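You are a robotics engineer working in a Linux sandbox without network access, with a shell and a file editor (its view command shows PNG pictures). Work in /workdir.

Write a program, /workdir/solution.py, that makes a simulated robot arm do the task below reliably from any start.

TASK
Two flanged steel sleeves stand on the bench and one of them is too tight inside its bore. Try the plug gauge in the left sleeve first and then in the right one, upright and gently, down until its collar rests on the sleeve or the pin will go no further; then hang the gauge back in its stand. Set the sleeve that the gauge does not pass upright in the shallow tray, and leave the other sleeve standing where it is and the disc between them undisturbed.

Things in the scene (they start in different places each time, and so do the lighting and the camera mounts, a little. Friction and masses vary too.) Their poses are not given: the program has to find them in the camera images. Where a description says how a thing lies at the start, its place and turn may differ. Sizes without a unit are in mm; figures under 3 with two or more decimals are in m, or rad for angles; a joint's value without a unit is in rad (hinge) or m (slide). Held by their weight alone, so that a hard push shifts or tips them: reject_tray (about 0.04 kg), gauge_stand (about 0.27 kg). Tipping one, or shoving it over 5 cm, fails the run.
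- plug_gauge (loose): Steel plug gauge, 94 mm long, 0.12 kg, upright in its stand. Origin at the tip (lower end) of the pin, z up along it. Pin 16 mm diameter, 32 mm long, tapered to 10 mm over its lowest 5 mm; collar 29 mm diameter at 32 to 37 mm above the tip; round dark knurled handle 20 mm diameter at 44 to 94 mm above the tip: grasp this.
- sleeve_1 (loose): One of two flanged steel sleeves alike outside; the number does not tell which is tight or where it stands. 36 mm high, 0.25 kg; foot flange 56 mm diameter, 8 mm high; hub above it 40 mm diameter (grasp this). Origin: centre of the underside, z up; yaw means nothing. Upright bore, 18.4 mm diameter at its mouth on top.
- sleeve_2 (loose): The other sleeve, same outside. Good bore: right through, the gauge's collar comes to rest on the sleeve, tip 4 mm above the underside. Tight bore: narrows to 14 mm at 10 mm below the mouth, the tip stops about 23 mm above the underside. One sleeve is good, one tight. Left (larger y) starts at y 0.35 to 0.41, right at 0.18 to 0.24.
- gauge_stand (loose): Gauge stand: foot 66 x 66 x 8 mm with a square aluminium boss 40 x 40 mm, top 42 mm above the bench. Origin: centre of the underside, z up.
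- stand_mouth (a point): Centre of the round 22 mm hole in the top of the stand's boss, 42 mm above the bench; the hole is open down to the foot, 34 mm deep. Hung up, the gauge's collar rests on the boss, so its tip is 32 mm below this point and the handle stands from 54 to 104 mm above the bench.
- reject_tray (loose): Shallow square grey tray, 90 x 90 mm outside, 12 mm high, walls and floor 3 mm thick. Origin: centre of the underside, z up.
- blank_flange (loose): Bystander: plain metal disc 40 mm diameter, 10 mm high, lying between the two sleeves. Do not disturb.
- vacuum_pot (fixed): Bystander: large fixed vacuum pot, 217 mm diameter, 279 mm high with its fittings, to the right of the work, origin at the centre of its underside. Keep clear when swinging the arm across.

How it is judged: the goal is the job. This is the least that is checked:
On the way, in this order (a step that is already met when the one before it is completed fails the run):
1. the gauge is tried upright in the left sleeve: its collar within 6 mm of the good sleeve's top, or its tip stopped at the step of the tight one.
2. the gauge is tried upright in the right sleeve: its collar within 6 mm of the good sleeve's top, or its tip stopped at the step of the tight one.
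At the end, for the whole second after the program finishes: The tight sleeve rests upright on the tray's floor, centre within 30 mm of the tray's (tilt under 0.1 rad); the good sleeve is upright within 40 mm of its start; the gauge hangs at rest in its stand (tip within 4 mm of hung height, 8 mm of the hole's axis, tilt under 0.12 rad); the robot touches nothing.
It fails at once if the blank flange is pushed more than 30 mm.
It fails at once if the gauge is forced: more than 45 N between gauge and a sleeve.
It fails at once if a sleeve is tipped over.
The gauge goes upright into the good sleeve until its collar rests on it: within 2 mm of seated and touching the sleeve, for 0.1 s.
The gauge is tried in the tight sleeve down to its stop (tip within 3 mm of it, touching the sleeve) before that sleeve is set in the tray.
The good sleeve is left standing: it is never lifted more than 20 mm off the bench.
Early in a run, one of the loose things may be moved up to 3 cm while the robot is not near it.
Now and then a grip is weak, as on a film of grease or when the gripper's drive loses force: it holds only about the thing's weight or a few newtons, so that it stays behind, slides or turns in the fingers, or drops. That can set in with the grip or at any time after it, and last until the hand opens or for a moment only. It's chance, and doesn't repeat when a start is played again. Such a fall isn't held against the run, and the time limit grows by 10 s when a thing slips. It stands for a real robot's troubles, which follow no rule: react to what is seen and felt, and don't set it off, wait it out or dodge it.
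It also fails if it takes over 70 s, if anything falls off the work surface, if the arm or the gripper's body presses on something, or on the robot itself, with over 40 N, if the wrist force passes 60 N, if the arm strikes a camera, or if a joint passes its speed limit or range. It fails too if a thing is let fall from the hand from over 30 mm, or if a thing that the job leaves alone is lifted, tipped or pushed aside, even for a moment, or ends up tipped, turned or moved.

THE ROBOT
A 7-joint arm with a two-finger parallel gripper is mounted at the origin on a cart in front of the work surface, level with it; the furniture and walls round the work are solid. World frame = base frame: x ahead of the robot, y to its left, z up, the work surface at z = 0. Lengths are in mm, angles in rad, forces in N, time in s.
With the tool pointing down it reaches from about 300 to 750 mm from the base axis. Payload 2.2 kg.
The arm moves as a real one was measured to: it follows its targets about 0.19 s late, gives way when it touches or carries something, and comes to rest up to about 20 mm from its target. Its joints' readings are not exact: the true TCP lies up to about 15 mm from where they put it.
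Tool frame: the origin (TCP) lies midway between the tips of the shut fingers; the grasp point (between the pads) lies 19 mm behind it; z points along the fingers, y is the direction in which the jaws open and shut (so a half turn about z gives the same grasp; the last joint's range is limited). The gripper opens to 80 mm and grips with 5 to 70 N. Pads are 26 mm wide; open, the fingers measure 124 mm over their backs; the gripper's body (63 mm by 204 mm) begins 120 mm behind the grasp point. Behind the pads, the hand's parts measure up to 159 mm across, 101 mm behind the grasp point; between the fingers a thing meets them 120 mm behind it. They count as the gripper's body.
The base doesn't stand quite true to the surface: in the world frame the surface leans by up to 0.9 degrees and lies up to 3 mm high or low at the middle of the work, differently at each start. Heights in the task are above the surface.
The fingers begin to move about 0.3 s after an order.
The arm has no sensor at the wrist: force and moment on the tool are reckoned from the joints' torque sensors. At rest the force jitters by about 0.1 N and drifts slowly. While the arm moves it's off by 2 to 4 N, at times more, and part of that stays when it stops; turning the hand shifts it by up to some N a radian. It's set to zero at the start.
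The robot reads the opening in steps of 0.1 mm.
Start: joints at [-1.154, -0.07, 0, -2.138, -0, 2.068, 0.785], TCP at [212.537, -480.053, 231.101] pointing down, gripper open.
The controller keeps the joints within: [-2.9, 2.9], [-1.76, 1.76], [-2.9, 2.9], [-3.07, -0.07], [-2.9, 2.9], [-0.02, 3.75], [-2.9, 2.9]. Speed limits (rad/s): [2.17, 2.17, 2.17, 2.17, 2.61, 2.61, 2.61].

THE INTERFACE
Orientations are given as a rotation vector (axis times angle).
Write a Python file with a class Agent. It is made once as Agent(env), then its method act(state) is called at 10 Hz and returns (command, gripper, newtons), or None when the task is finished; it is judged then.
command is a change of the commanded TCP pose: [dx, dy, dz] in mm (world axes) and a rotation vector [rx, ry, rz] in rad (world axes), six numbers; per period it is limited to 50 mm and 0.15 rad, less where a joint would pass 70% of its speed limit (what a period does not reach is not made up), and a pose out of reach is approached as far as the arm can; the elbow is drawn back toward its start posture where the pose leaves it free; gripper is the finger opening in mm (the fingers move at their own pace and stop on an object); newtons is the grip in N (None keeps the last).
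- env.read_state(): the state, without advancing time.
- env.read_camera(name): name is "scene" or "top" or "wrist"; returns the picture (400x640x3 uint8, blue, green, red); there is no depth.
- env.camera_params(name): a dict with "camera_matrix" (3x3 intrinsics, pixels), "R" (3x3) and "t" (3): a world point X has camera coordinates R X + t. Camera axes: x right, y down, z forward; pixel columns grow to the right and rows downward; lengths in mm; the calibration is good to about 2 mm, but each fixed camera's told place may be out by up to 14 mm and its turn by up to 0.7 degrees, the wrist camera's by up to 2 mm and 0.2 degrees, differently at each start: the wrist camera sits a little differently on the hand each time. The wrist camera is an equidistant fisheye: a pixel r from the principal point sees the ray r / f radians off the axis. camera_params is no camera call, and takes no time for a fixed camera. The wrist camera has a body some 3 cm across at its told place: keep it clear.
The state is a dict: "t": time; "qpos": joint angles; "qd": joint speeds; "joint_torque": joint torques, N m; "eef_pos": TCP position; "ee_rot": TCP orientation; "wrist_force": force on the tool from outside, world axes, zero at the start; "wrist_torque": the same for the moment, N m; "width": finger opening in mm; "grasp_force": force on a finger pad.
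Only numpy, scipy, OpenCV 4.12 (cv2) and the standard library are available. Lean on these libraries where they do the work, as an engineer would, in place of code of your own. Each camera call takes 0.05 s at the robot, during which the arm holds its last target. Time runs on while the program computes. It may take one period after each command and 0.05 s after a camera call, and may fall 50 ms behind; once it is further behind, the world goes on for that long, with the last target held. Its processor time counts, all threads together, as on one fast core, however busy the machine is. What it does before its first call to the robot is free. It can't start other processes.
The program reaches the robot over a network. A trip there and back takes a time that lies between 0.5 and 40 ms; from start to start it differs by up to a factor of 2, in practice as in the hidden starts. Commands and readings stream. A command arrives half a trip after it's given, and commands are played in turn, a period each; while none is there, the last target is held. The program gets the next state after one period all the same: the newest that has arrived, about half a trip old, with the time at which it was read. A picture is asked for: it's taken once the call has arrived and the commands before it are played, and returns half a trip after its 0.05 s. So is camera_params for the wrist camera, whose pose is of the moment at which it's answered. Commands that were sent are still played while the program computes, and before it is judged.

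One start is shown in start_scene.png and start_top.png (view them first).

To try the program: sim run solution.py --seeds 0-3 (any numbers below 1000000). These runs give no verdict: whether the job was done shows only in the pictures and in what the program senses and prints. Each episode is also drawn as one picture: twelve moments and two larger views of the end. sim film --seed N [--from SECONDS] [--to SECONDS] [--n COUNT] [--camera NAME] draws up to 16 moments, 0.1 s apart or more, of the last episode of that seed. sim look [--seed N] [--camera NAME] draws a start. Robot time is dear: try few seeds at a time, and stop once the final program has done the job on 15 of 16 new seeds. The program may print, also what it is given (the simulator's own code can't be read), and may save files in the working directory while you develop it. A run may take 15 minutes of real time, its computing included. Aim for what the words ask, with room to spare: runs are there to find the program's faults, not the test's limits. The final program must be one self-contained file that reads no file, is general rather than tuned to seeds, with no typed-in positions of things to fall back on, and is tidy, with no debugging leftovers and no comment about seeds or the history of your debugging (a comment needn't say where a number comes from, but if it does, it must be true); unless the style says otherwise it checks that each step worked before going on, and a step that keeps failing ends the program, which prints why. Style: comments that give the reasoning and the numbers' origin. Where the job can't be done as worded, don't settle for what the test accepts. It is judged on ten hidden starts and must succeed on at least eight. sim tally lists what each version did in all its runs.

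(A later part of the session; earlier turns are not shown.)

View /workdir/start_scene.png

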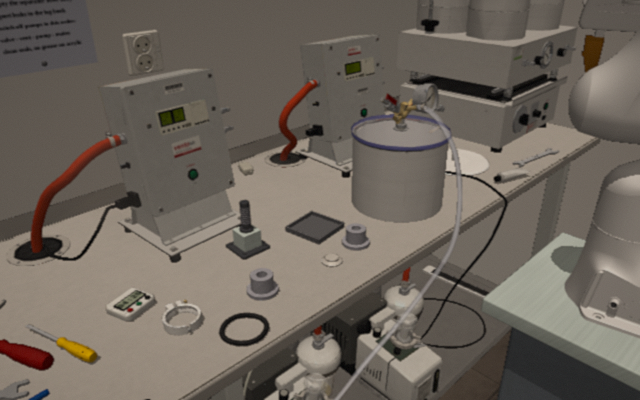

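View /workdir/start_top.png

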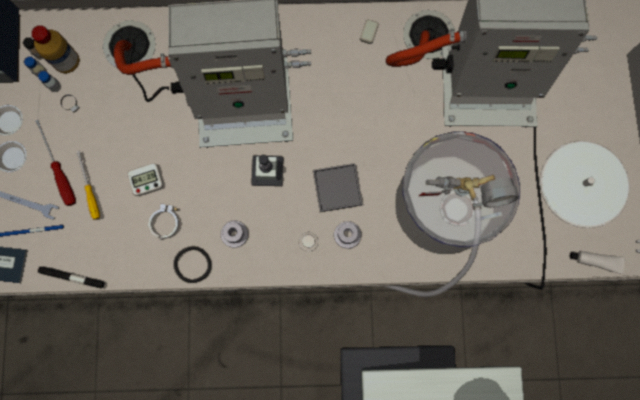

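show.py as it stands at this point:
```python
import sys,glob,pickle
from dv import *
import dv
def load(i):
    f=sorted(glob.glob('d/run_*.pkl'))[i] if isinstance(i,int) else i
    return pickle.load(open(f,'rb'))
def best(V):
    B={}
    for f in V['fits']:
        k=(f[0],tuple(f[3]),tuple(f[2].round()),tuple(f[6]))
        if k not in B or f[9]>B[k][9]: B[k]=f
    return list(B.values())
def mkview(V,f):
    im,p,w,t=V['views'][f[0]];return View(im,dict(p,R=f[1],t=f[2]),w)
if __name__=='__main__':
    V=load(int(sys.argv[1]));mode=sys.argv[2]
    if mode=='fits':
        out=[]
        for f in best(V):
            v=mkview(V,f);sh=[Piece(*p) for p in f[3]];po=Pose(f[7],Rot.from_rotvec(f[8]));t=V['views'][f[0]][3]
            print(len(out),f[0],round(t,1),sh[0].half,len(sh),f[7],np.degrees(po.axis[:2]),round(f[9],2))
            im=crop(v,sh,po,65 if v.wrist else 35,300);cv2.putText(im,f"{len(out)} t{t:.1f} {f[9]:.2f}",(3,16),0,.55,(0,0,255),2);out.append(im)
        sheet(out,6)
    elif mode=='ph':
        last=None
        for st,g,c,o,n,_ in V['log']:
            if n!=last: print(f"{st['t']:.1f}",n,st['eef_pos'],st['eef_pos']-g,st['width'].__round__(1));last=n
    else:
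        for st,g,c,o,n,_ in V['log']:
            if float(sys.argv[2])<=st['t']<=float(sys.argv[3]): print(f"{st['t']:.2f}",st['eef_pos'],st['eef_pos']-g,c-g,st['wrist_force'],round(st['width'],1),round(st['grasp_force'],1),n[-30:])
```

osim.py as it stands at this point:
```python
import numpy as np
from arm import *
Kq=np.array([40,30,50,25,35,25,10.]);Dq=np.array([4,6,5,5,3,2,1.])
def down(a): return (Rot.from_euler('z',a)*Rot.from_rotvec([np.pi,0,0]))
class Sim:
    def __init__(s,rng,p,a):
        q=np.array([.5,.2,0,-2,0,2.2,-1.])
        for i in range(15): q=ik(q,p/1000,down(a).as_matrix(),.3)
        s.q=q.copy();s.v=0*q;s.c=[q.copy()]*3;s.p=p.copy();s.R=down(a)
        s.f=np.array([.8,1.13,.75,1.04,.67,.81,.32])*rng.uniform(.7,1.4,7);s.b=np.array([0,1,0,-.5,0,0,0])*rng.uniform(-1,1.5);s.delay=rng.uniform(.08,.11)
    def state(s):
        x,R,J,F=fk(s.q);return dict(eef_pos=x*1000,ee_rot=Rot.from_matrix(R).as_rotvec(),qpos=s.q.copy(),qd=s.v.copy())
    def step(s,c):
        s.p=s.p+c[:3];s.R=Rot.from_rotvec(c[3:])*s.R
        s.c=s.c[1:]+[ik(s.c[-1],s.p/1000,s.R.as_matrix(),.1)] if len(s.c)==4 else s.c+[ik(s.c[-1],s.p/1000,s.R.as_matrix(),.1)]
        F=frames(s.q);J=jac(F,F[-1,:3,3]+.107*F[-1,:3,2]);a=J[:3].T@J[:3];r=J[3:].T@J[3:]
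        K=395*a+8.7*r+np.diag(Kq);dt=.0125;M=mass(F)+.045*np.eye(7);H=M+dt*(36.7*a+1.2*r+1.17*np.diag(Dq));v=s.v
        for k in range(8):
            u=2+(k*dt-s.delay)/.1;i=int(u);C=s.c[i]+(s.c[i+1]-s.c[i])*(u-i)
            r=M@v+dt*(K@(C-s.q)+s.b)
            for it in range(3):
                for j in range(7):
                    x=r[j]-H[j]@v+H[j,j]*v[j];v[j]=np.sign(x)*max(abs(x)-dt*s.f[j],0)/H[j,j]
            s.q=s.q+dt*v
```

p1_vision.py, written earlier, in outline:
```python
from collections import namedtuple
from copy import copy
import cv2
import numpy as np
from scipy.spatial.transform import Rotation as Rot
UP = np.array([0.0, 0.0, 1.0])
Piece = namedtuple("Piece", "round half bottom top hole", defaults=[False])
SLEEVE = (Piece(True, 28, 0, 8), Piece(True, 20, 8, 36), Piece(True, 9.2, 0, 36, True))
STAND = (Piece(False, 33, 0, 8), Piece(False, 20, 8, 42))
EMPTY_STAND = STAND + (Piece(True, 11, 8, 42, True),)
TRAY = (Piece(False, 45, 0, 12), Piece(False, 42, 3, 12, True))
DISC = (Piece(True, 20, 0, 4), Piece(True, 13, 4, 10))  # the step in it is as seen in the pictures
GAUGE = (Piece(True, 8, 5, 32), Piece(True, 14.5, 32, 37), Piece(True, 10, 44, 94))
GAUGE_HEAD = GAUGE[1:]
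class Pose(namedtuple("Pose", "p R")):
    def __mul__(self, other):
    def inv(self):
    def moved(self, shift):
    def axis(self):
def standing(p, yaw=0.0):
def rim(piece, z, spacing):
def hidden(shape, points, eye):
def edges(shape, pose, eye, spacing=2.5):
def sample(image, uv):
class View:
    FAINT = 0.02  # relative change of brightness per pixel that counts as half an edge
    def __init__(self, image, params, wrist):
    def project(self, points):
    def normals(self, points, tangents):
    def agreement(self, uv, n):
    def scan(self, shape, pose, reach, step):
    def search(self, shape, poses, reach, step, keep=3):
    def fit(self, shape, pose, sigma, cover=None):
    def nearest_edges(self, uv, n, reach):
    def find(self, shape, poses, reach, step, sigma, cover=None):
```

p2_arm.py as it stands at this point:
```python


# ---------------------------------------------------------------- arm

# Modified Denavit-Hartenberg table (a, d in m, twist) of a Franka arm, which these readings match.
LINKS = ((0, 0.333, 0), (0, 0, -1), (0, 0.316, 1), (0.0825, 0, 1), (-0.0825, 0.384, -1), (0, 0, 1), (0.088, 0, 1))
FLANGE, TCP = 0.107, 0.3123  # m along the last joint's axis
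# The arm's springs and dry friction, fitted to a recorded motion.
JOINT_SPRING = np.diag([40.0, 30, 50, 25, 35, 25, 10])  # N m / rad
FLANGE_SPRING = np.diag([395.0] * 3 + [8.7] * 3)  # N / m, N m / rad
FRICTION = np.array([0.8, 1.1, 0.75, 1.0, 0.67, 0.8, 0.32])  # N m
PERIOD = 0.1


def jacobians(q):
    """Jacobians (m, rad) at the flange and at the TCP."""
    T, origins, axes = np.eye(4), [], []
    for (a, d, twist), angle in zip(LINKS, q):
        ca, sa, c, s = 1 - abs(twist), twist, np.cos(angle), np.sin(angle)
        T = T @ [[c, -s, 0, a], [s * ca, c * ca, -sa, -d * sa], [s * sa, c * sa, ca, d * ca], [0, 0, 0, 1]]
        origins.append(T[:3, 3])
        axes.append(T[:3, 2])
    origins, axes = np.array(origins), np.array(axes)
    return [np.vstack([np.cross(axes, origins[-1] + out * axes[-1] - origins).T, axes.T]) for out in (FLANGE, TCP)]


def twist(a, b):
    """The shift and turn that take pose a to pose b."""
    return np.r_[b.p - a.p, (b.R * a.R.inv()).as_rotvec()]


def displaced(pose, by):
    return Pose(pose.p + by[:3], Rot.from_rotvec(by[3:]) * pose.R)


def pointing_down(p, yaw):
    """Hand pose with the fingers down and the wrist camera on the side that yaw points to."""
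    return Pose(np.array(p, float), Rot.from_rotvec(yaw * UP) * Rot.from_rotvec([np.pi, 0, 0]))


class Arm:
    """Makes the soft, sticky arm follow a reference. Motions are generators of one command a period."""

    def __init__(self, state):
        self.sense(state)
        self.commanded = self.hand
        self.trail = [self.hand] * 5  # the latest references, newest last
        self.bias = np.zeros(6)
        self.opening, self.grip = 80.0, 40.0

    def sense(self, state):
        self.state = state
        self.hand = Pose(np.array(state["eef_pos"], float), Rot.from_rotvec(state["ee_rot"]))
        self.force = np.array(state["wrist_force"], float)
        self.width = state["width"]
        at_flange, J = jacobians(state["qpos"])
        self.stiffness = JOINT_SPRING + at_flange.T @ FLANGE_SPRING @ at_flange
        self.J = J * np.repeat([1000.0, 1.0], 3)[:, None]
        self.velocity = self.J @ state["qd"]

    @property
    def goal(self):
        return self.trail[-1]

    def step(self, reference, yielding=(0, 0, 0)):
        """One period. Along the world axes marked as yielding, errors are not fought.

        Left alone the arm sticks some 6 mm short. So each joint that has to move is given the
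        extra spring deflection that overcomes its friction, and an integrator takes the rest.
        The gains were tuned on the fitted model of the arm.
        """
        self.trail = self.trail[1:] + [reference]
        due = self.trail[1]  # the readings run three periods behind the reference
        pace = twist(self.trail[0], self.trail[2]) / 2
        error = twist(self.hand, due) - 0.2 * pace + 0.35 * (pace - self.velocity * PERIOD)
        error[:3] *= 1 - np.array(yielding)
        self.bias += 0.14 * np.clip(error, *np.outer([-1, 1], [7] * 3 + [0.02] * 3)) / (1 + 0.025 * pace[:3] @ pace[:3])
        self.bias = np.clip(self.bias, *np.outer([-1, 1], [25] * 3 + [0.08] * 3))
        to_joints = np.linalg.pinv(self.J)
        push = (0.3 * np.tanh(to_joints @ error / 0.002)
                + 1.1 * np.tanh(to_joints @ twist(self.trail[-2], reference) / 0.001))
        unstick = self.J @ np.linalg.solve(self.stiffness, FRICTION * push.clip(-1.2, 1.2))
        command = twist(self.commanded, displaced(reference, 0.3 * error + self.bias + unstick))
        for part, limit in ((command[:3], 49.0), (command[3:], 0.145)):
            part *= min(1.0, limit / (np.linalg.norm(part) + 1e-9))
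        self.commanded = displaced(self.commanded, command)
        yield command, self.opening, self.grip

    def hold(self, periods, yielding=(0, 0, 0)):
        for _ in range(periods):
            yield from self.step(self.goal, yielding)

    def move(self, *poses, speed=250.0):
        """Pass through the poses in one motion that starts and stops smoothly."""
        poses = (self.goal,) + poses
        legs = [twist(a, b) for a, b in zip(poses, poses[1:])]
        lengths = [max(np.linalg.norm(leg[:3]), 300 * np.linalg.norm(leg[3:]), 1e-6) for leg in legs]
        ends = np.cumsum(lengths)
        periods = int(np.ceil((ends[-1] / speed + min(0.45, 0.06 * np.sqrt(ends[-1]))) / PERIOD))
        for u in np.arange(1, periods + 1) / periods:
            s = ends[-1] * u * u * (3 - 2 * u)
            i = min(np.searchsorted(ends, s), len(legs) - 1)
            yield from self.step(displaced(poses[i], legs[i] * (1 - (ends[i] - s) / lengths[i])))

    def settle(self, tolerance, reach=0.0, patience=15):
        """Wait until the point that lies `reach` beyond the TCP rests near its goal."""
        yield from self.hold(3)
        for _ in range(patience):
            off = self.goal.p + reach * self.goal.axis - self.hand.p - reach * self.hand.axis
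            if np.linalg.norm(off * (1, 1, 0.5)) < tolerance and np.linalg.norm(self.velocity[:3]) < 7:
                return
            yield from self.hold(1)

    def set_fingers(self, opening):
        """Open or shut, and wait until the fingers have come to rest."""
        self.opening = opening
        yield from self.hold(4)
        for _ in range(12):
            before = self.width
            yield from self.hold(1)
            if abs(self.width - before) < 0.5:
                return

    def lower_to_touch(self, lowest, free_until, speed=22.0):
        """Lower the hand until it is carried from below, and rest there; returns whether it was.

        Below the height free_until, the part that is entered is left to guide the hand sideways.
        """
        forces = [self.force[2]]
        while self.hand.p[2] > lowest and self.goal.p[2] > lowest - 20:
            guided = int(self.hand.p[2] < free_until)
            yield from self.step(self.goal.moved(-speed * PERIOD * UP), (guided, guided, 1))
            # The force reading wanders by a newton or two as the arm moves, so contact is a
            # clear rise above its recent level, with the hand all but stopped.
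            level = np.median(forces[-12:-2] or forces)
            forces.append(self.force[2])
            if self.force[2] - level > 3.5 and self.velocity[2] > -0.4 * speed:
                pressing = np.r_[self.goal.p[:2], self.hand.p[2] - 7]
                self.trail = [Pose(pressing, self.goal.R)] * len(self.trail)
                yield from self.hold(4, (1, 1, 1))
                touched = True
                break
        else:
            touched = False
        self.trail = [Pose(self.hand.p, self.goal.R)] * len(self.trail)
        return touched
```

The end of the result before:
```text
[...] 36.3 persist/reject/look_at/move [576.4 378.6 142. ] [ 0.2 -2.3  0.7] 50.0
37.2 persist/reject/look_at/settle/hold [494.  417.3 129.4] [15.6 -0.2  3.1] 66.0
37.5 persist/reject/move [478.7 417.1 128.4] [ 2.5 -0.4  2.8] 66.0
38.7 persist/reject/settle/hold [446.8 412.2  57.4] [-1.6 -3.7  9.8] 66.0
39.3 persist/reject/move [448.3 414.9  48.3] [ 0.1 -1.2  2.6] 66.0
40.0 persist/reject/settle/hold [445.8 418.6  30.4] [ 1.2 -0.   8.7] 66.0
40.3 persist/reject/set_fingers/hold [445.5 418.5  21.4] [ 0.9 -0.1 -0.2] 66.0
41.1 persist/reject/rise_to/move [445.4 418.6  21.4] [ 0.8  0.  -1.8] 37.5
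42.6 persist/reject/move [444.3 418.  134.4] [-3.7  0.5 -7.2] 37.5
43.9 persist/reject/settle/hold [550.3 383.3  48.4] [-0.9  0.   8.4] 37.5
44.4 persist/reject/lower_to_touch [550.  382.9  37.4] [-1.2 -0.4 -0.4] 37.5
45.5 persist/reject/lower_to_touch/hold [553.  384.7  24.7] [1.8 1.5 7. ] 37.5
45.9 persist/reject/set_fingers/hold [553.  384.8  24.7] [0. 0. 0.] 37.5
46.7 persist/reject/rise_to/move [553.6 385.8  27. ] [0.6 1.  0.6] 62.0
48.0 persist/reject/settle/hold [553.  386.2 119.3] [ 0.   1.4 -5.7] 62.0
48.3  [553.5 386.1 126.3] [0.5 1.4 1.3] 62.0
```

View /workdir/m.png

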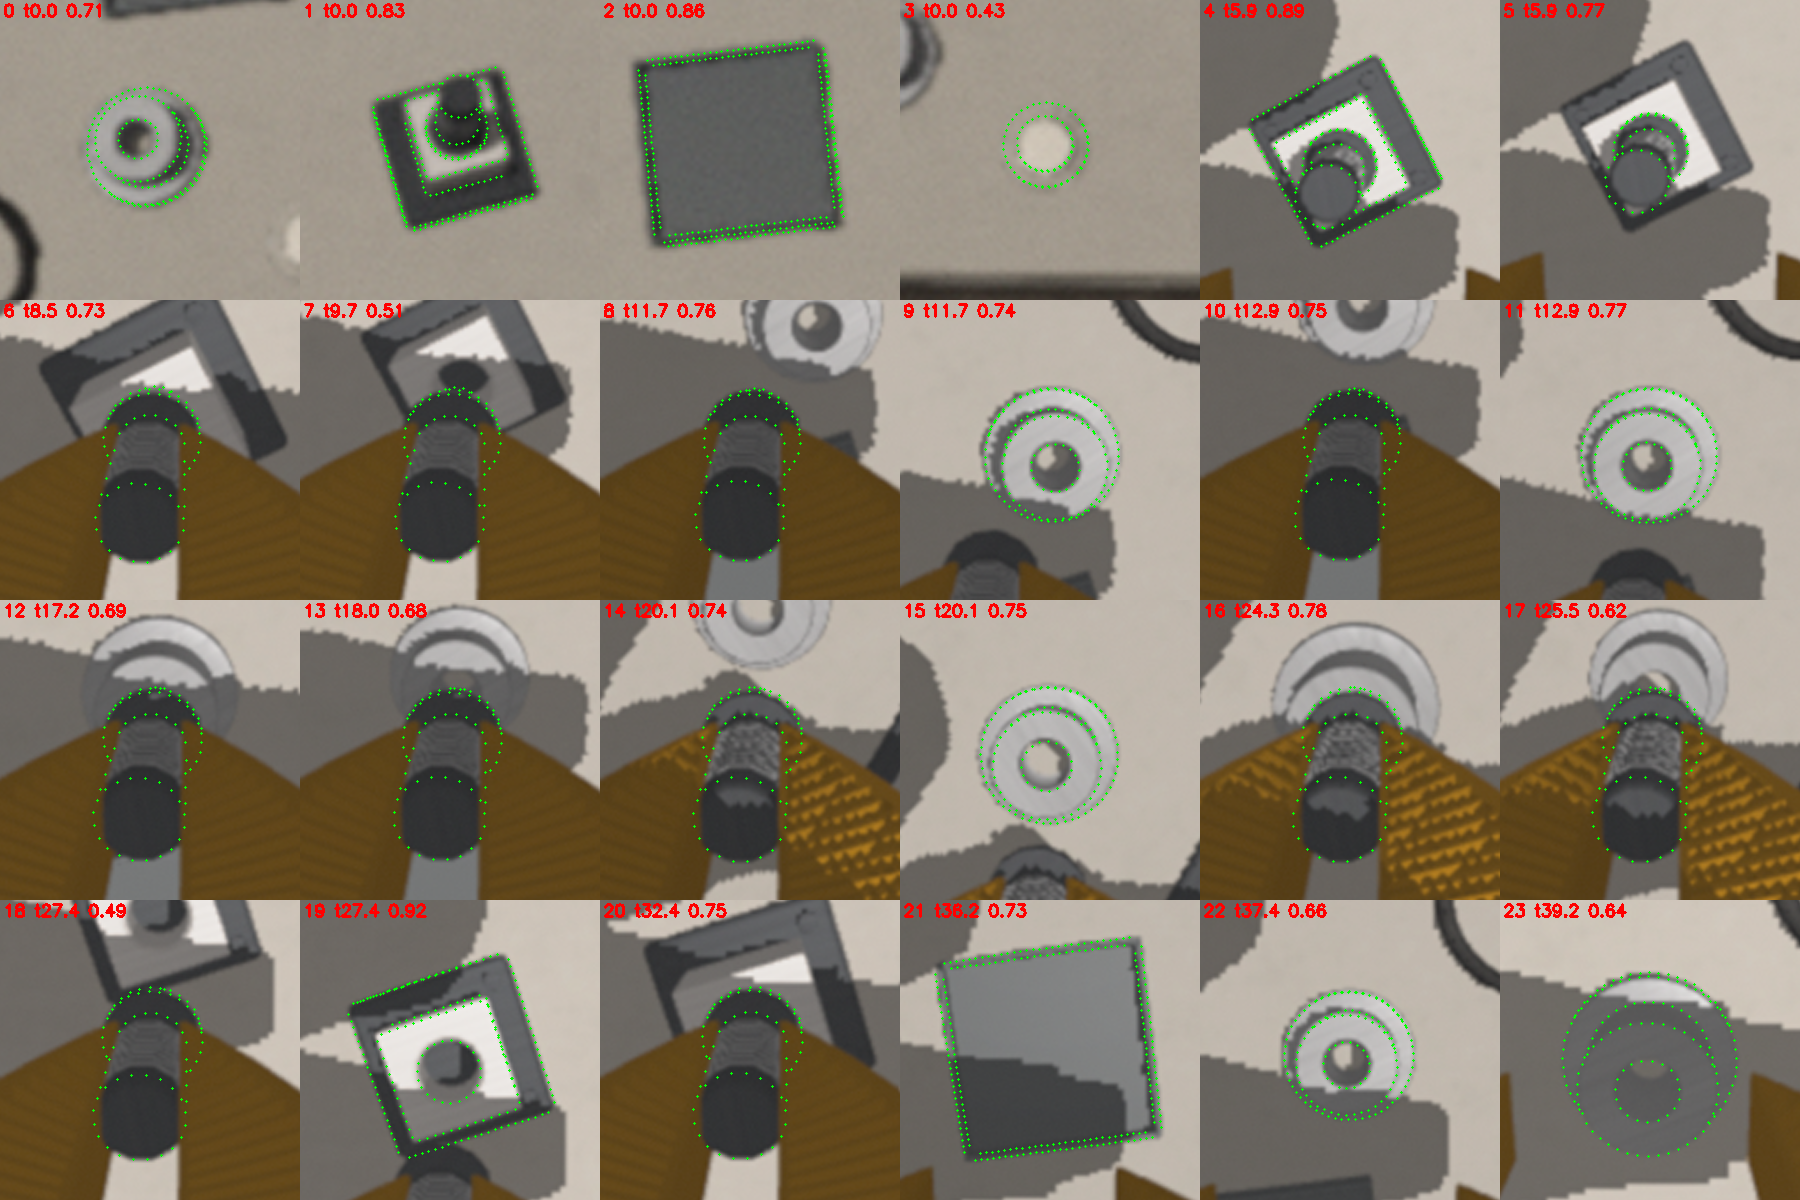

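```bash
cd /workdir; cat > t2.py <<'E'
from show import *
V=load(-1);B=best(V);out=[]
for i,z in ((9,1.5),(15,.6),(22,1.5),(23,1.5),(4,1),(19,1),(6,None),(14,None)):
    f=B[i];v=mkview(V,f);sh=[Piece(*p) for p in f[3]];po=Pose(f[7].copy(),Rot.from_rotvec(f[8]))
    if z is not None:
        d=po.p-v.eye;po=Pose(v.eye+d*(z-v.eye[2])/d[2],po.R);po,s=v.fit(sh,po,(3,3,.01,0,0,.01))
    else: po=Pose(np.array([0,-.8,50.]),Rot.from_rotvec([np.pi,0,0]));po,s=v.fit(sh,po,(3,3,.01,0,0,.01));print(po.p)
    out.append(crop(v,sh,po,50,480))
E
echo "sheet(out,4)" >> t2.py; python3 t2.py; python3 show.py -1 12.9 18
```

View /workdir/m.png

View /workdir/pics/film_3_0.png

```text
[ 1.8 -1.  50. ]
[ 0.7  0.5 50. ]
12.99 [478.  412.  111.9] [ 1.6 -1.2  1.7] [1.1 4.6 6.4] [  3.3 -10.3  -1.7] 17.0 40.0 persist/try_sleeve/insert/move
13.16 [477.8 412.2 111.8] [ 5.6 -1.9  3.9] [-0.1  5.4  7. ] [  3.6 -10.3  -1.7] 17.0 40.0 persist/try_sleeve/insert/move
13.26 [477.6 412.5 111.8] [11.1 -2.8  7. ] [0.2 5.2 6.9] [  3.6 -10.8  -1.9] 17.0 40.0 persist/try_sleeve/insert/move
13.36 [475.9 414.1 111.6] [15.8 -2.5 10.3] [1.1 3.7 6.5] [  3.3 -10.9  -1.2] 17.0 40.0 persist/try_sleeve/insert/move
13.46 [472.1 416.2 110.3] [17.8 -1.7 12.2] [1.6 3.  5.9] [  2.3 -10.   -1.2] 17.0 40.0 persist/try_sleeve/insert/move
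13.56 [466.5 417.5 107.2] [16.3 -1.3 11.4] [1.  2.6 6.8] [  2.4 -10.1  -1.5] 17.0 40.0 persist/try_sleeve/insert/move
13.66 [461.  419.2 102.6] [12.5  0.1  7.7] [1.3 1.9 6.9] [  2.8 -11.3  -1.8] 17.0 40.0 persist/try_sleeve/insert/move
13.76 [456.  421.   97.6] [7.5 1.8 2.7] [ 1.3 -1.3  7. ] [  3.6 -10.8  -2.5] 17.0 40.0 /try_sleeve/insert/settle/hold
13.86 [452.  421.4  93.8] [ 3.5  2.3 -1.1] [ 0.9 -1.2  7.7] [  3.  -10.2  -1.6] 17.0 40.0 /try_sleeve/insert/settle/hold
13.96 [450.6 420.8  92.6] [ 2.   1.7 -2.3] [ 0.7 -0.1  7.7] [ 2.1 -9.8 -1.4] 17.0 40.0 /try_sleeve/insert/settle/hold
14.06 [451.6 419.7  92.6] [ 3.   0.6 -2.3] [-0.4  0.6  8. ] [ 2.5 -9.4 -1.6] 17.0 40.0 /try_sleeve/insert/settle/hold
14.16 [452.4 418.9  92.6] [ 3.8 -0.2 -2.3] [-1.1  0.9  8.3] [ 2.5 -9.8 -1.6] 17.0 40.0 /try_sleeve/insert/settle/hold
14.26 [452.3 418.9  92.6] [ 3.8 -0.2 -2.4] [-1.4  0.7  8.7] [ 2.4 -9.9 -1.5] 17.0 40.0 /try_sleeve/insert/settle/hold
14.36 [451.7 419.7  92.7] [ 3.1  0.6 -2.2] [-1.4  0.1  8.9] [  2.5 -10.   -1.7] 17.0 40.0 /try_sleeve/insert/settle/hold
14.46 [450.9 420.7  93. ] [ 2.4  1.6 -1.9] [-1.3 -0.7  9. ] [  2.6 -10.5  -1.7] 17.0 40.0 /try_sleeve/insert/settle/hold
14.56 [450.6 421.3  93.4] [ 2.1  2.1 -1.5] [-1.5 -1.1  9.1] [  2.4 -10.6  -1.6] 17.0 40.0 /try_sleeve/insert/settle/hold
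14.66 [450.9 421.2  93.8] [ 2.3  2.1 -1.1] [-2.1 -1.3  9.1] [  2.5 -10.6  -2. ] 17.0 40.0 /try_sleeve/insert/settle/hold
14.76 [451.5 420.7  94.1] [ 2.9  1.6 -0.8] [-2.8 -1.1  9.1] [  2.5 -10.6  -2.2] 17.0 40.0 /try_sleeve/insert/settle/hold
14.86 [451.9 420.3  94.3] [ 3.4  1.2 -0.7] [-3.4 -1.1  9.2] [  2.5 -10.7  -2. ] 17.0 40.0 /try_sleeve/insert/settle/hold
14.96 [451.9 420.4  94.3] [ 3.3  1.3 -0.6] [-3.9 -1.4  9.3] [  2.6 -10.5  -1.9] 17.0 40.0 /try_sleeve/insert/settle/hold
15.06 [451.3 420.8  94.3] [ 2.8  1.7 -0.6] [-3.8 -2.   9.4] [  2.5 -10.5  -1.9] 17.0 40.0 /try_sleeve/insert/settle/hold
15.16 [450.7 421.2  94.3] [ 2.1  2.1 -0.6] [-3.7 -2.7  9.4] [  2.2 -10.8  -1.8] 17.0 40.0 /try_sleeve/insert/settle/hold
15.26 [450.2 421.1  94.4] [ 1.7  2.  -0.6] [-3.9 -2.7  9.5] [  2.3 -10.9  -1.6] 17.0 40.0 /try_sleeve/insert/settle/hold
15.36 [450.2 420.6  94.4] [ 1.7  1.4 -0.5] [-4.3 -2.5  9.5] [  2.4 -11.   -1.8] 17.0 40.0 /try_sleeve/insert/settle/hold
15.46 [450.4 419.9  94.6] [ 1.9  0.8 -0.3] [-4.7 -2.3  9.5] [  2.3 -10.9  -1.8] 17.0 40.0 /try_sleeve/insert/settle/hold
15.56 [450.3 419.6  94.7] [1.8 0.5 2. ] [-1.1  0.3  4.3] [  2.2 -11.3  -1.9] 17.0 40.0 y_sleeve/insert/lower_to_touch
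15.66 [449.9 419.7  94.7] [1.4 0.6 4.2] [-1.  -0.   4.3] [  2.8 -11.   -2. ] 17.0 40.0 y_sleeve/insert/lower_to_touch
15.76 [449.  419.2  93.8] [0.5 0.1 5.5] [-0.1  1.   3.8] [  3.2 -10.5  -1.7] 17.0 40.0 y_sleeve/insert/lower_to_touch
15.86 [447.7 418.1  91.7] [-0.8 -1.   5.6] [2.  3.2 3.6] [  2.1 -10.6  -1.8] 17.0 40.0 y_sleeve/insert/lower_to_touch
15.96 [446.9 417.4  89.7] [-1.6 -1.8  5.8] [1.8 3.1 3.7] [  2.2 -10.   -1.9] 17.0 40.0 y_sleeve/insert/lower_to_touch
16.06 [446.8 417.   88.5] [-1.7 -2.1  6.8] [1.3 3.  3.8] [  2.3 -10.   -1.9] 17.0 40.0 y_sleeve/insert/lower_to_touch
16.16 [447.  416.9  87.7] [-1.6 -2.2  8.2] [2.  3.6 3.8] [ 2.3 -9.7 -1.7] 17.0 40.0 y_sleeve/insert/lower_to_touch
16.26 [447.1 417.2  86.6] [-1.5 -1.9  9.3] [1.9 3.1 3.8] [ 2.5 -9.5 -0.8] 17.0 40.0 y_sleeve/insert/lower_to_touch
16.36 [447.4 417.9  85.3] [-1.2 -1.2 10.1] [1.8 2.9 3.9] [ 2.  -9.7 -0.6] 17.0 40.0 y_sleeve/insert/lower_to_touch
16.46 [447.6 418.5  83.5] [-0.9 -0.6 10.6] [1.9 2.8 3.9] [ 2.6 -9.6 -0.8] 17.0 40.0 y_sleeve/insert/lower_to_touch
16.56 [447.3 418.4  81. ] [-1.2 -0.8 10.3] [2.8 3.7 3.8] [ 2.9 -9.5 -1.6] 17.0 40.0 y_sleeve/insert/lower_to_touch
16.66 [447.1 418.1  78.3] [-1.4 -1.1  9.8] [1.1 2.3 4.1] [ 2.5 -9.2 -1.8] 17.0 40.0 y_sleeve/insert/lower_to_touch
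16.76 [447.7 418.4  75.8] [-0.9 -0.7  9.5] [1.9 2.8 3.8] [ 2.3 -8.9 -1.7] 17.0 40.0 y_sleeve/insert/lower_to_touch
16.86 [447.9 419.1  74.5] [-0.6 -0.   7. ] [-1.3 -0.   8.7] [  1.3 -11.1   2.8] 17.0 40.0 eve/insert/lower_to_touch/hold
16.96 [448.  419.1  74.5] [-0.6 -0.1  7. ] [-1.4  0.1  8.7] [  1.5 -10.8   3. ] 17.0 40.0 eve/insert/lower_to_touch/hold
17.06 [447.9 419.1  74.5] [-0.6 -0.   7. ] [-1.5  0.1  8.7] [  1.6 -10.7   3.1] 17.0 40.0 eve/insert/lower_to_touch/hold
17.16 [447.9 419.1  74.5] [-0.6 -0.   7. ] [-1.4  0.   8.7] [  1.5 -10.9   3.1] 17.0 40.0 eve/insert/lower_to_touch/hold
17.26 [447.9 419.1  74.5] [ 0.   0.  -2.2] [-4.5 -2.4 13.6] [  1.6 -10.8   3. ] 17.0 40.0 sleeve/lift_gauge/rise_to/move
17.42 [448.  419.1  74.5] [ 0.   0.  -7.7] [-4.3 -1.3 13.6] [  1.6 -10.9   2.3] 17.0 40.0 sleeve/lift_gauge/rise_to/move
17.52 [447.5 418.8  75.3] [ -0.4  -0.3 -14.1] [-3.3  0.3 12.2] [  2.9 -10.2  -3. ] 17.0 40.0 sleeve/lift_gauge/rise_to/move
17.62 [446.6 418.2  78.4] [ -1.3  -0.9 -18.2] [-3.  -0.7 11.4] [  2.3 -10.4  -4.5] 17.0 40.0 sleeve/lift_gauge/rise_to/move
17.72 [446.8 418.7  83.3] [ -1.1  -0.4 -18.8] [-3.  -1.5 11.9] [ 1.7 -9.8 -3.9] 17.0 40.0 sleeve/lift_gauge/rise_to/move
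17.82 [447.3 419.1  89.2] [ -0.6   0.  -15.1] [-3.3 -2.6 12.3] [ 1.7 -9.5 -3.1] 17.0 40.0 sleeve/lift_gauge/rise_to/move
17.92 [447.3 418.8  95.7] [-0.6 -0.3 -8.6] [0.8 1.3 7.1] [ 2.5 -9.6 -3.3] 17.0 40.0 ist/try_sleeve/lift_gauge/hold
```

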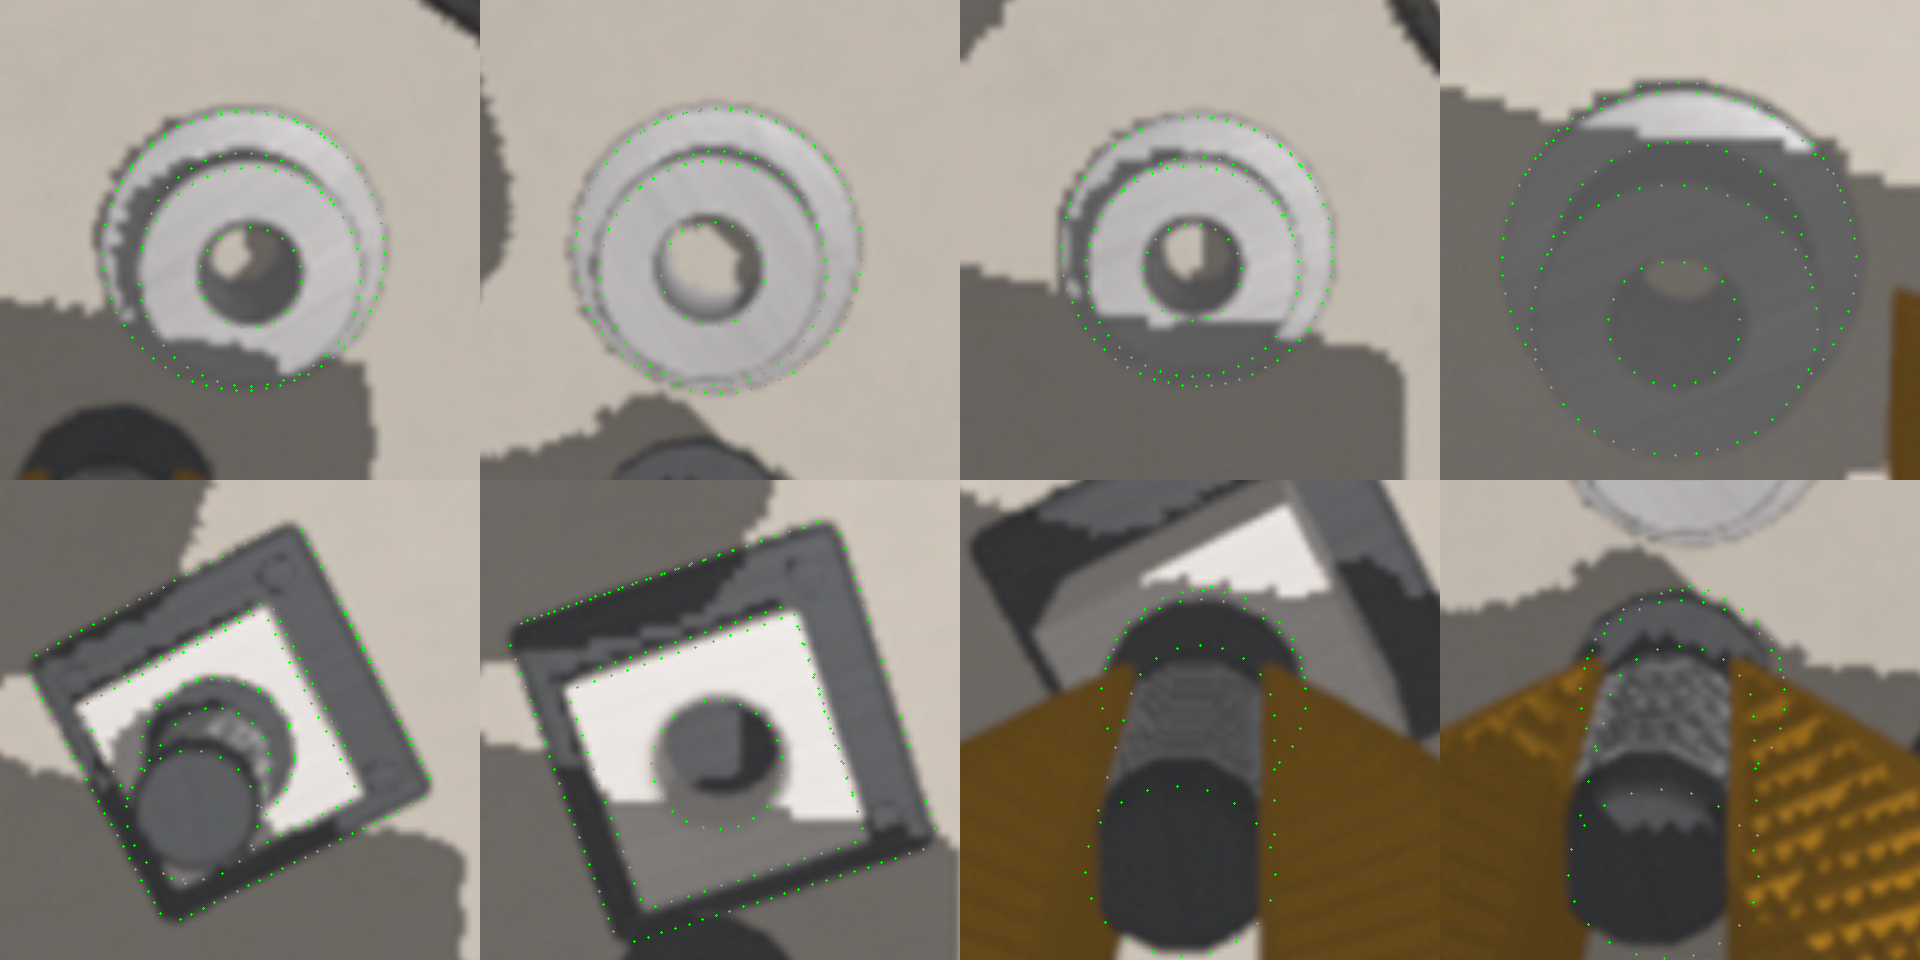

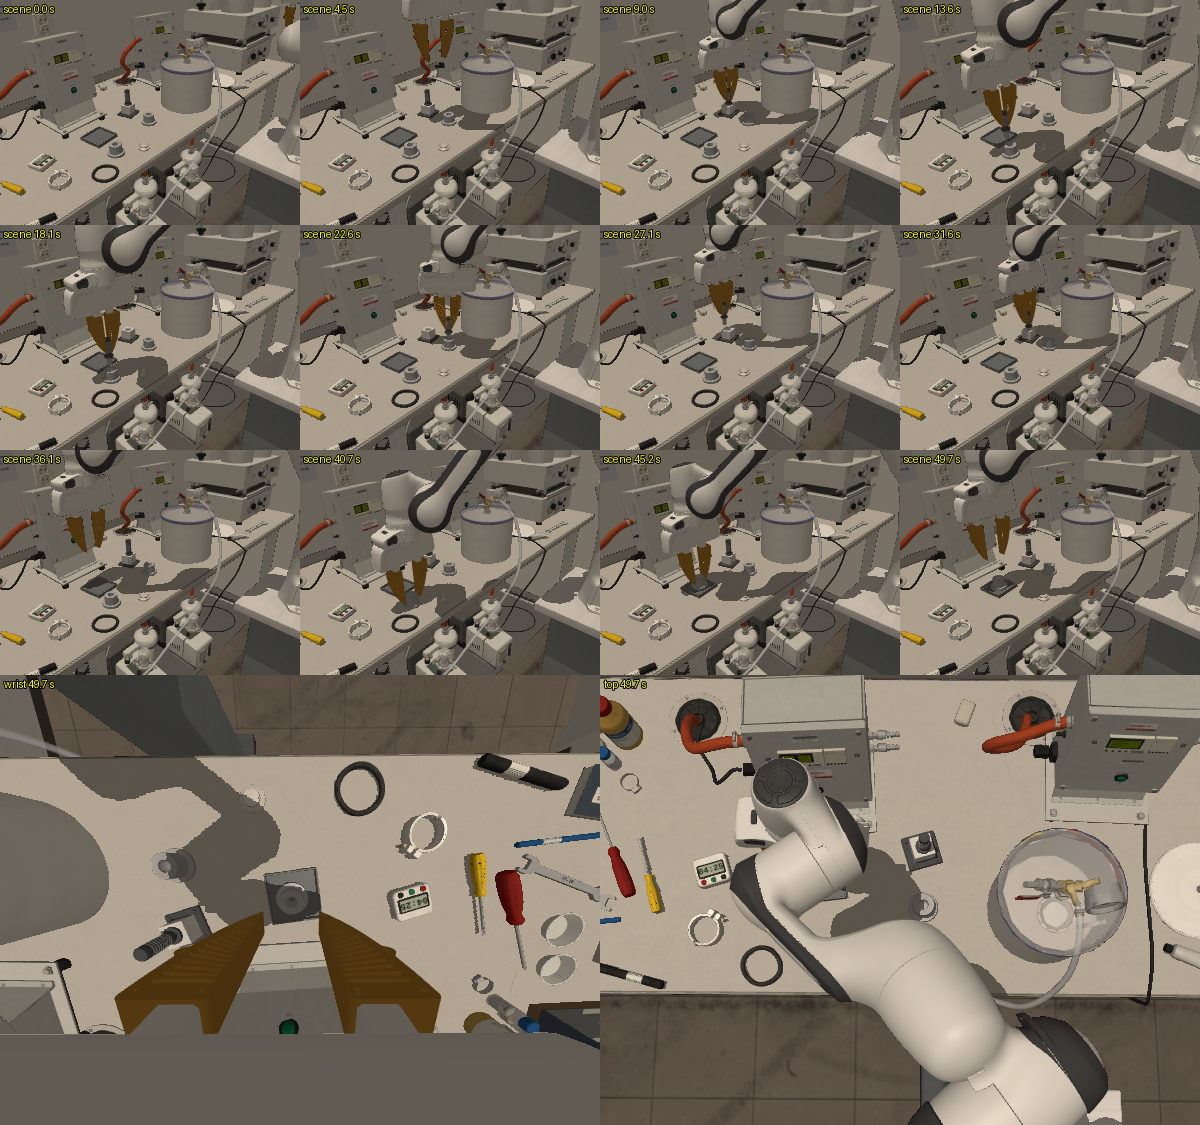

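```bash
cd /workdir; cat > tune.py <<'E'
import numpy as np,sys,re
from osim import Sim
from multiprocessing import Pool
from p1_vision import *
np.set_printoptions(precision=3,suppress=True,linewidth=200)
src=open('p2_arm.py').read()
for a,b in (("- 0.2 * pace + 0.35 *","- (P[0]-1) * pace + P[1] *"),("+= 0.14 *","+= P[2] *"),("[7] * 3","[P[3]] * 3"),("0.025 * pace","P[4] * pace"),("0.3 * np.tanh(to_joints @ error / 0.002)","P[5] * np.tanh(to_joints @ error / P[6])"),("1.1 * np.tanh","P[7] * np.tanh"),("0.3 * error +","P[8] * error +"),("push.clip(-1.2, 1.2)","(push.clip(-P[9], P[9])+P[10]*(-1)**round(self.state['t']*10)*np.array([1,1,1,-1,1,1,1]))")):
    assert a in src,a;src=src.replace(a,b)
exec(src)
def trial(p,seed):
    global P;P=p
    rng=np.random.default_rng(seed);rp=lambda:np.array([rng.uniform(400,580),rng.uniform(180,410),110]);p0=rp();p1=rp();a0=rng.uniform(1.9,3);a1=a0+rng.uniform(-.4,.4)
    S=Sim(rng,p0,a0);S.b+=np.array([0,1,0,-1,0,-.2,0])*rng.uniform(0,1);k=[0]
    st=lambda:dict(S.state(),t=k[0]/10,wrist_force=np.zeros(3),width=0)
    A=Arm(st());E=[]
    def go(g,rec=False):
        for c,_,_ in g:
            S.step(c);k[0]+=1;A.sense(st())
            if rec:E.append(np.linalg.norm((A.hand.p+50*A.hand.axis-A.goal.p)[:2]))
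    go(A.move(pointing_down(p1,a1)));go(A.settle(8));v=np.linalg.norm(A.velocity[:3])
    go(A.move(pointing_down(p1+[30*np.cos(a1)+rng.normal()*6,30*np.sin(a1)+rng.normal()*6,-13],a1),speed=120));t=k[0];go(A.settle(1.,50));t=k[0]-t
    for i in range(12): go(A.step(A.goal.moved(-2.2*UP),(0,0,1)),i>=4)
    return np.sqrt(np.mean(np.square(E))),max(E),t/10,v
def score(p,seeds=range(10)):
    r=np.array([trial(p,s) for s in seeds]);return np.r_[r.mean(0),r[:,1].max()]
if __name__=='__main__':
  m0=np.array([1.2,.35,.14,7,.025,.3,.002,1.1,.3,1.2,0]);print(score(m0,range(20,50)),flush=True)
  for dith in (0,1):
    m=m0.copy();m[-1]=dith*.8;sd=np.array([.25,.4,.08,3,.03,.2,.0015,.3,.25,.3,.3*dith]);rng=np.random.default_rng(0)
    with Pool(4) as pool:
      for g in range(10):
        L=abs(m+sd*rng.normal(size=(28,len(m))));r=np.array(pool.starmap(score,[(l,range(100+g*10,110+g*10)) for l in L]));c=r@[1,.3,.6,0,.15];i=np.argsort(c)[:6];m=L[i].mean(0);sd=.6*sd+.4*L[i].std(0)*1.25
      print(m.round(4).tolist(),score(m,range(20,50)),flush=True)
E
(OMP_NUM_THREADS=1 python3 tune.py > tune.out 2>&1 &)
cat > t3.py <<'E'
from show import *
V=load(-1);B=best(V)
vs=[mkview(V,B[i]) for i in (6,7,8,12,13,14,16,17,18,20)]
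po=Pose(np.array([0,-.8,49.3]),Rot.from_rotvec([np.pi,0,0]))
for lo in (46,47,48,49,50):
  for hi in (87,88,89,90,91):
    sh=(Piece(True,14.5,32,37),Piece(True,10,lo,hi),Piece(True,10,hi,94))
    r=[v.fit(sh,po,(3,1.5,.01,0,0,0)) for v in vs]
    r2=[v.fit(sh,po,(3,1.5,4,0,0,0)) for v in vs]
    print(lo,hi,np.mean([x[1] for x in r]).round(3),np.mean([x[0].p for x in r],0),np.std([x[0].p for x in r],0),np.mean([x[0].p for x in r2],0),np.std([x[0].p for x in r2],0))
E
python3 t3.py
```

```text
46 87 0.634 [ 1.9 -0.6 49.3] [0.7 0.6 0. ] [ 1.1 -0.8 51.9] [0.5 0.6 0.4]
46 88 0.531 [ 0.6 -0.8 49.3] [0.4 0.5 0. ] [ 1.  -0.7 51.9] [0.6 0.6 1.3]
46 89 0.51 [ 0.5 -0.8 49.3] [0.3 0.6 0. ] [ 0.2 -0.9 52.1] [0.6 0.7 2.5]
46 90 0.508 [ 0.4 -0.7 49.3] [0.3 0.7 0. ] [ 0.1 -0.9 52.3] [0.5 0.7 2.5]
46 91 0.521 [ 0.4 -0.7 49.3] [0.3 0.6 0. ] [ 0.2 -1.  51.6] [0.8 0.5 4. ]
47 87 0.66 [ 2.1 -0.7 49.3] [0.6 0.6 0. ] [ 1.1 -0.9 52. ] [0.5 0.6 0.4]
47 88 0.579 [ 1.  -0.8 49.3] [0.6 0.5 0. ] [ 1.1 -0.8 51.8] [0.5 0.6 1.3]
47 89 0.522 [ 0.6 -0.8 49.3] [0.3 0.6 0. ] [ 0.2 -1.  52.3] [0.4 0.7 2.6]
47 90 0.529 [ 0.5 -0.8 49.3] [0.3 0.6 0. ] [-0.  -1.  52.5] [0.4 0.7 2.7]
47 91 0.535 [ 0.5 -0.8 49.3] [0.3 0.6 0. ] [ 0.1 -1.  52.3] [0.7 0.6 3.3]
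48 87 0.68 [ 2.1 -0.7 49.3] [0.5 0.6 0. ] [ 1.  -0.9 52.1] [0.5 0.6 0.4]
48 88 0.646 [ 1.4 -0.8 49.3] [0.6 0.5 0. ] [ 1.1 -0.8 51.8] [0.4 0.6 1.3]
48 89 0.547 [ 0.8 -0.9 49.3] [0.3 0.6 0. ] [ 0.3 -1.1 52.3] [0.5 0.7 2.6]
48 90 0.543 [ 0.8 -0.9 49.3] [0.3 0.6 0. ] [ 0.2 -1.1 52.3] [0.5 0.7 2.7]
48 91 0.548 [ 0.8 -0.9 49.3] [0.3 0.5 0. ] [ 0.2 -1.  52.2] [0.6 0.7 3.1]
49 87 0.707 [ 2.1 -0.7 49.3] [0.5 0.6 0. ] [ 1.  -0.9 52.2] [0.5 0.6 0.4]
49 88 0.671 [ 1.7 -0.7 49.3] [0.6 0.6 0. ] [ 1.1 -0.8 51.9] [0.4 0.6 0.8]
49 89 0.595 [ 1.2 -0.8 49.3] [0.3 0.5 0. ] [ 0.6 -1.  52. ] [0.5 0.7 2.2]
49 90 0.573 [ 1.1 -0.8 49.3] [0.5 0.5 0. ] [ 0.5 -1.  51.8] [0.5 0.7 2.7]
49 91 0.571 [ 1.  -0.8 49.3] [0.4 0.5 0. ] [ 0.5 -1.1 51.9] [0.6 0.6 3. ]
50 87 0.722 [ 2.1 -0.7 49.3] [0.4 0.6 0. ] [ 1.  -0.9 52.2] [0.4 0.6 0.4]
50 88 0.709 [ 1.9 -0.6 49.3] [0.5 0.6 0. ] [ 1.1 -0.8 52.1] [0.3 0.6 0.3]
50 89 0.628 [ 1.5 -0.8 49.3] [0.4 0.6 0. ] [ 0.9 -0.9 51.6] [0.3 0.6 1.9]
50 90 0.581 [ 1.3 -0.7 49.3] [0.7 0.5 0. ] [ 0.8 -0.9 51.4] [0.3 0.7 2.3]
50 91 0.576 [ 1.3 -0.8 49.3] [0.6 0.5 0. ] [ 0.8 -0.9 51.3] [0.3 0.7 2.4]
```

```bash
cd /workdir; sed -i 's/(46,47,48,49,50)/(49,50,51,52)/; s/(87,88,89,90,91)/(85,86,87,88)/' t3.py; cat >> t3.py <<'E'
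sh=(Piece(True,14.5,32,37),Piece(True,10,50,87),Piece(True,10,87,94));out=[]
for v in vs:
    p,s=v.fit(sh,po,(3,1.5,4,0,0,0));print(p.p,s);out.append(crop(v,sh,p,45,400))
sheet(out,5)
E
python3 t3.py
```

View /workdir/m.png

```text
49 85 0.793 [ 1.6 -1.2 49.3] [0.2 0.1 0. ] [-0.1 -1.5 54. ] [0.1 0.1 0.2]
49 86 0.78 [ 1.9 -1.1 49.3] [0.2 0.1 0. ] [ 0.6 -1.3 53. ] [0.3 0.1 0.5]
49 87 0.707 [ 2.1 -0.7 49.3] [0.5 0.6 0. ] [ 1.  -0.9 52.2] [0.5 0.6 0.4]
49 88 0.671 [ 1.7 -0.7 49.3] [0.6 0.6 0. ] [ 1.1 -0.8 51.9] [0.4 0.6 0.8]
50 85 0.795 [ 1.6 -1.1 49.3] [0.1 0.1 0. ] [ 0.2 -1.4 53.4] [0.2 0.1 0.3]
50 86 0.789 [ 1.9 -1.1 49.3] [0.1 0.1 0. ] [ 0.7 -1.3 52.8] [0.2 0.1 0.4]
50 87 0.722 [ 2.1 -0.7 49.3] [0.4 0.6 0. ] [ 1.  -0.9 52.2] [0.4 0.6 0.4]
50 88 0.709 [ 1.9 -0.6 49.3] [0.5 0.6 0. ] [ 1.1 -0.8 52.1] [0.3 0.6 0.3]
51 85 0.793 [ 1.7 -1.1 49.3] [0.1 0.1 0. ] [ 0.4 -1.4 53. ] [0.2 0.1 0.4]
51 86 0.79 [ 2.  -1.1 49.3] [0.1 0.1 0. ] [ 0.9 -1.3 52.4] [0.2 0.1 0.3]
51 87 0.728 [ 2.1 -0.7 49.3] [0.4 0.6 0. ] [ 1.1 -0.9 52. ] [0.3 0.6 0.3]
51 88 0.709 [ 2.2 -0.6 49.3] [0.4 0.6 0. ] [ 1.1 -0.8 52. ] [0.3 0.6 0.3]
52 85 0.789 [ 1.7 -1.1 49.3] [0.1 0.1 0. ] [ 0.4 -1.4 53. ] [0.2 0.1 0.4]
52 86 0.785 [ 2.  -1.1 49.3] [0.1 0.1 0. ] [ 1.  -1.2 52.1] [0.2 0.1 0.4]
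52 87 0.723 [ 2.1 -0.7 49.3] [0.4 0.6 0. ] [ 1.2 -0.9 51.8] [0.3 0.6 0.3]
52 88 0.7 [ 2.2 -0.6 49.3] [0.7 0.5 0. ] [ 1.3 -0.8 51.6] [0.3 0.6 1. ]
[ 1.2 -1.2 52.2] 0.8418595425749881
[ 1.  -1.3 52.6] 0.6518539245509284
[ 1.2 -1.2 52.1] 0.8295585337034109
[ 1.4 -1.2 51.6] 0.8169401307429531
[ 1.2 -1.2 52.1] 0.8023233587795048
[ 0.4  0.4 51.9] 0.6377205870689323
[ 1.3 -1.2 51.7] 0.8839408742892492
[ 0. -0. 53.] 0.668902085321518
[ 1.1 -1.2 52.5] 0.6618119430398226
[ 1.1 -1.2 52.4] 0.8438595347083918
```

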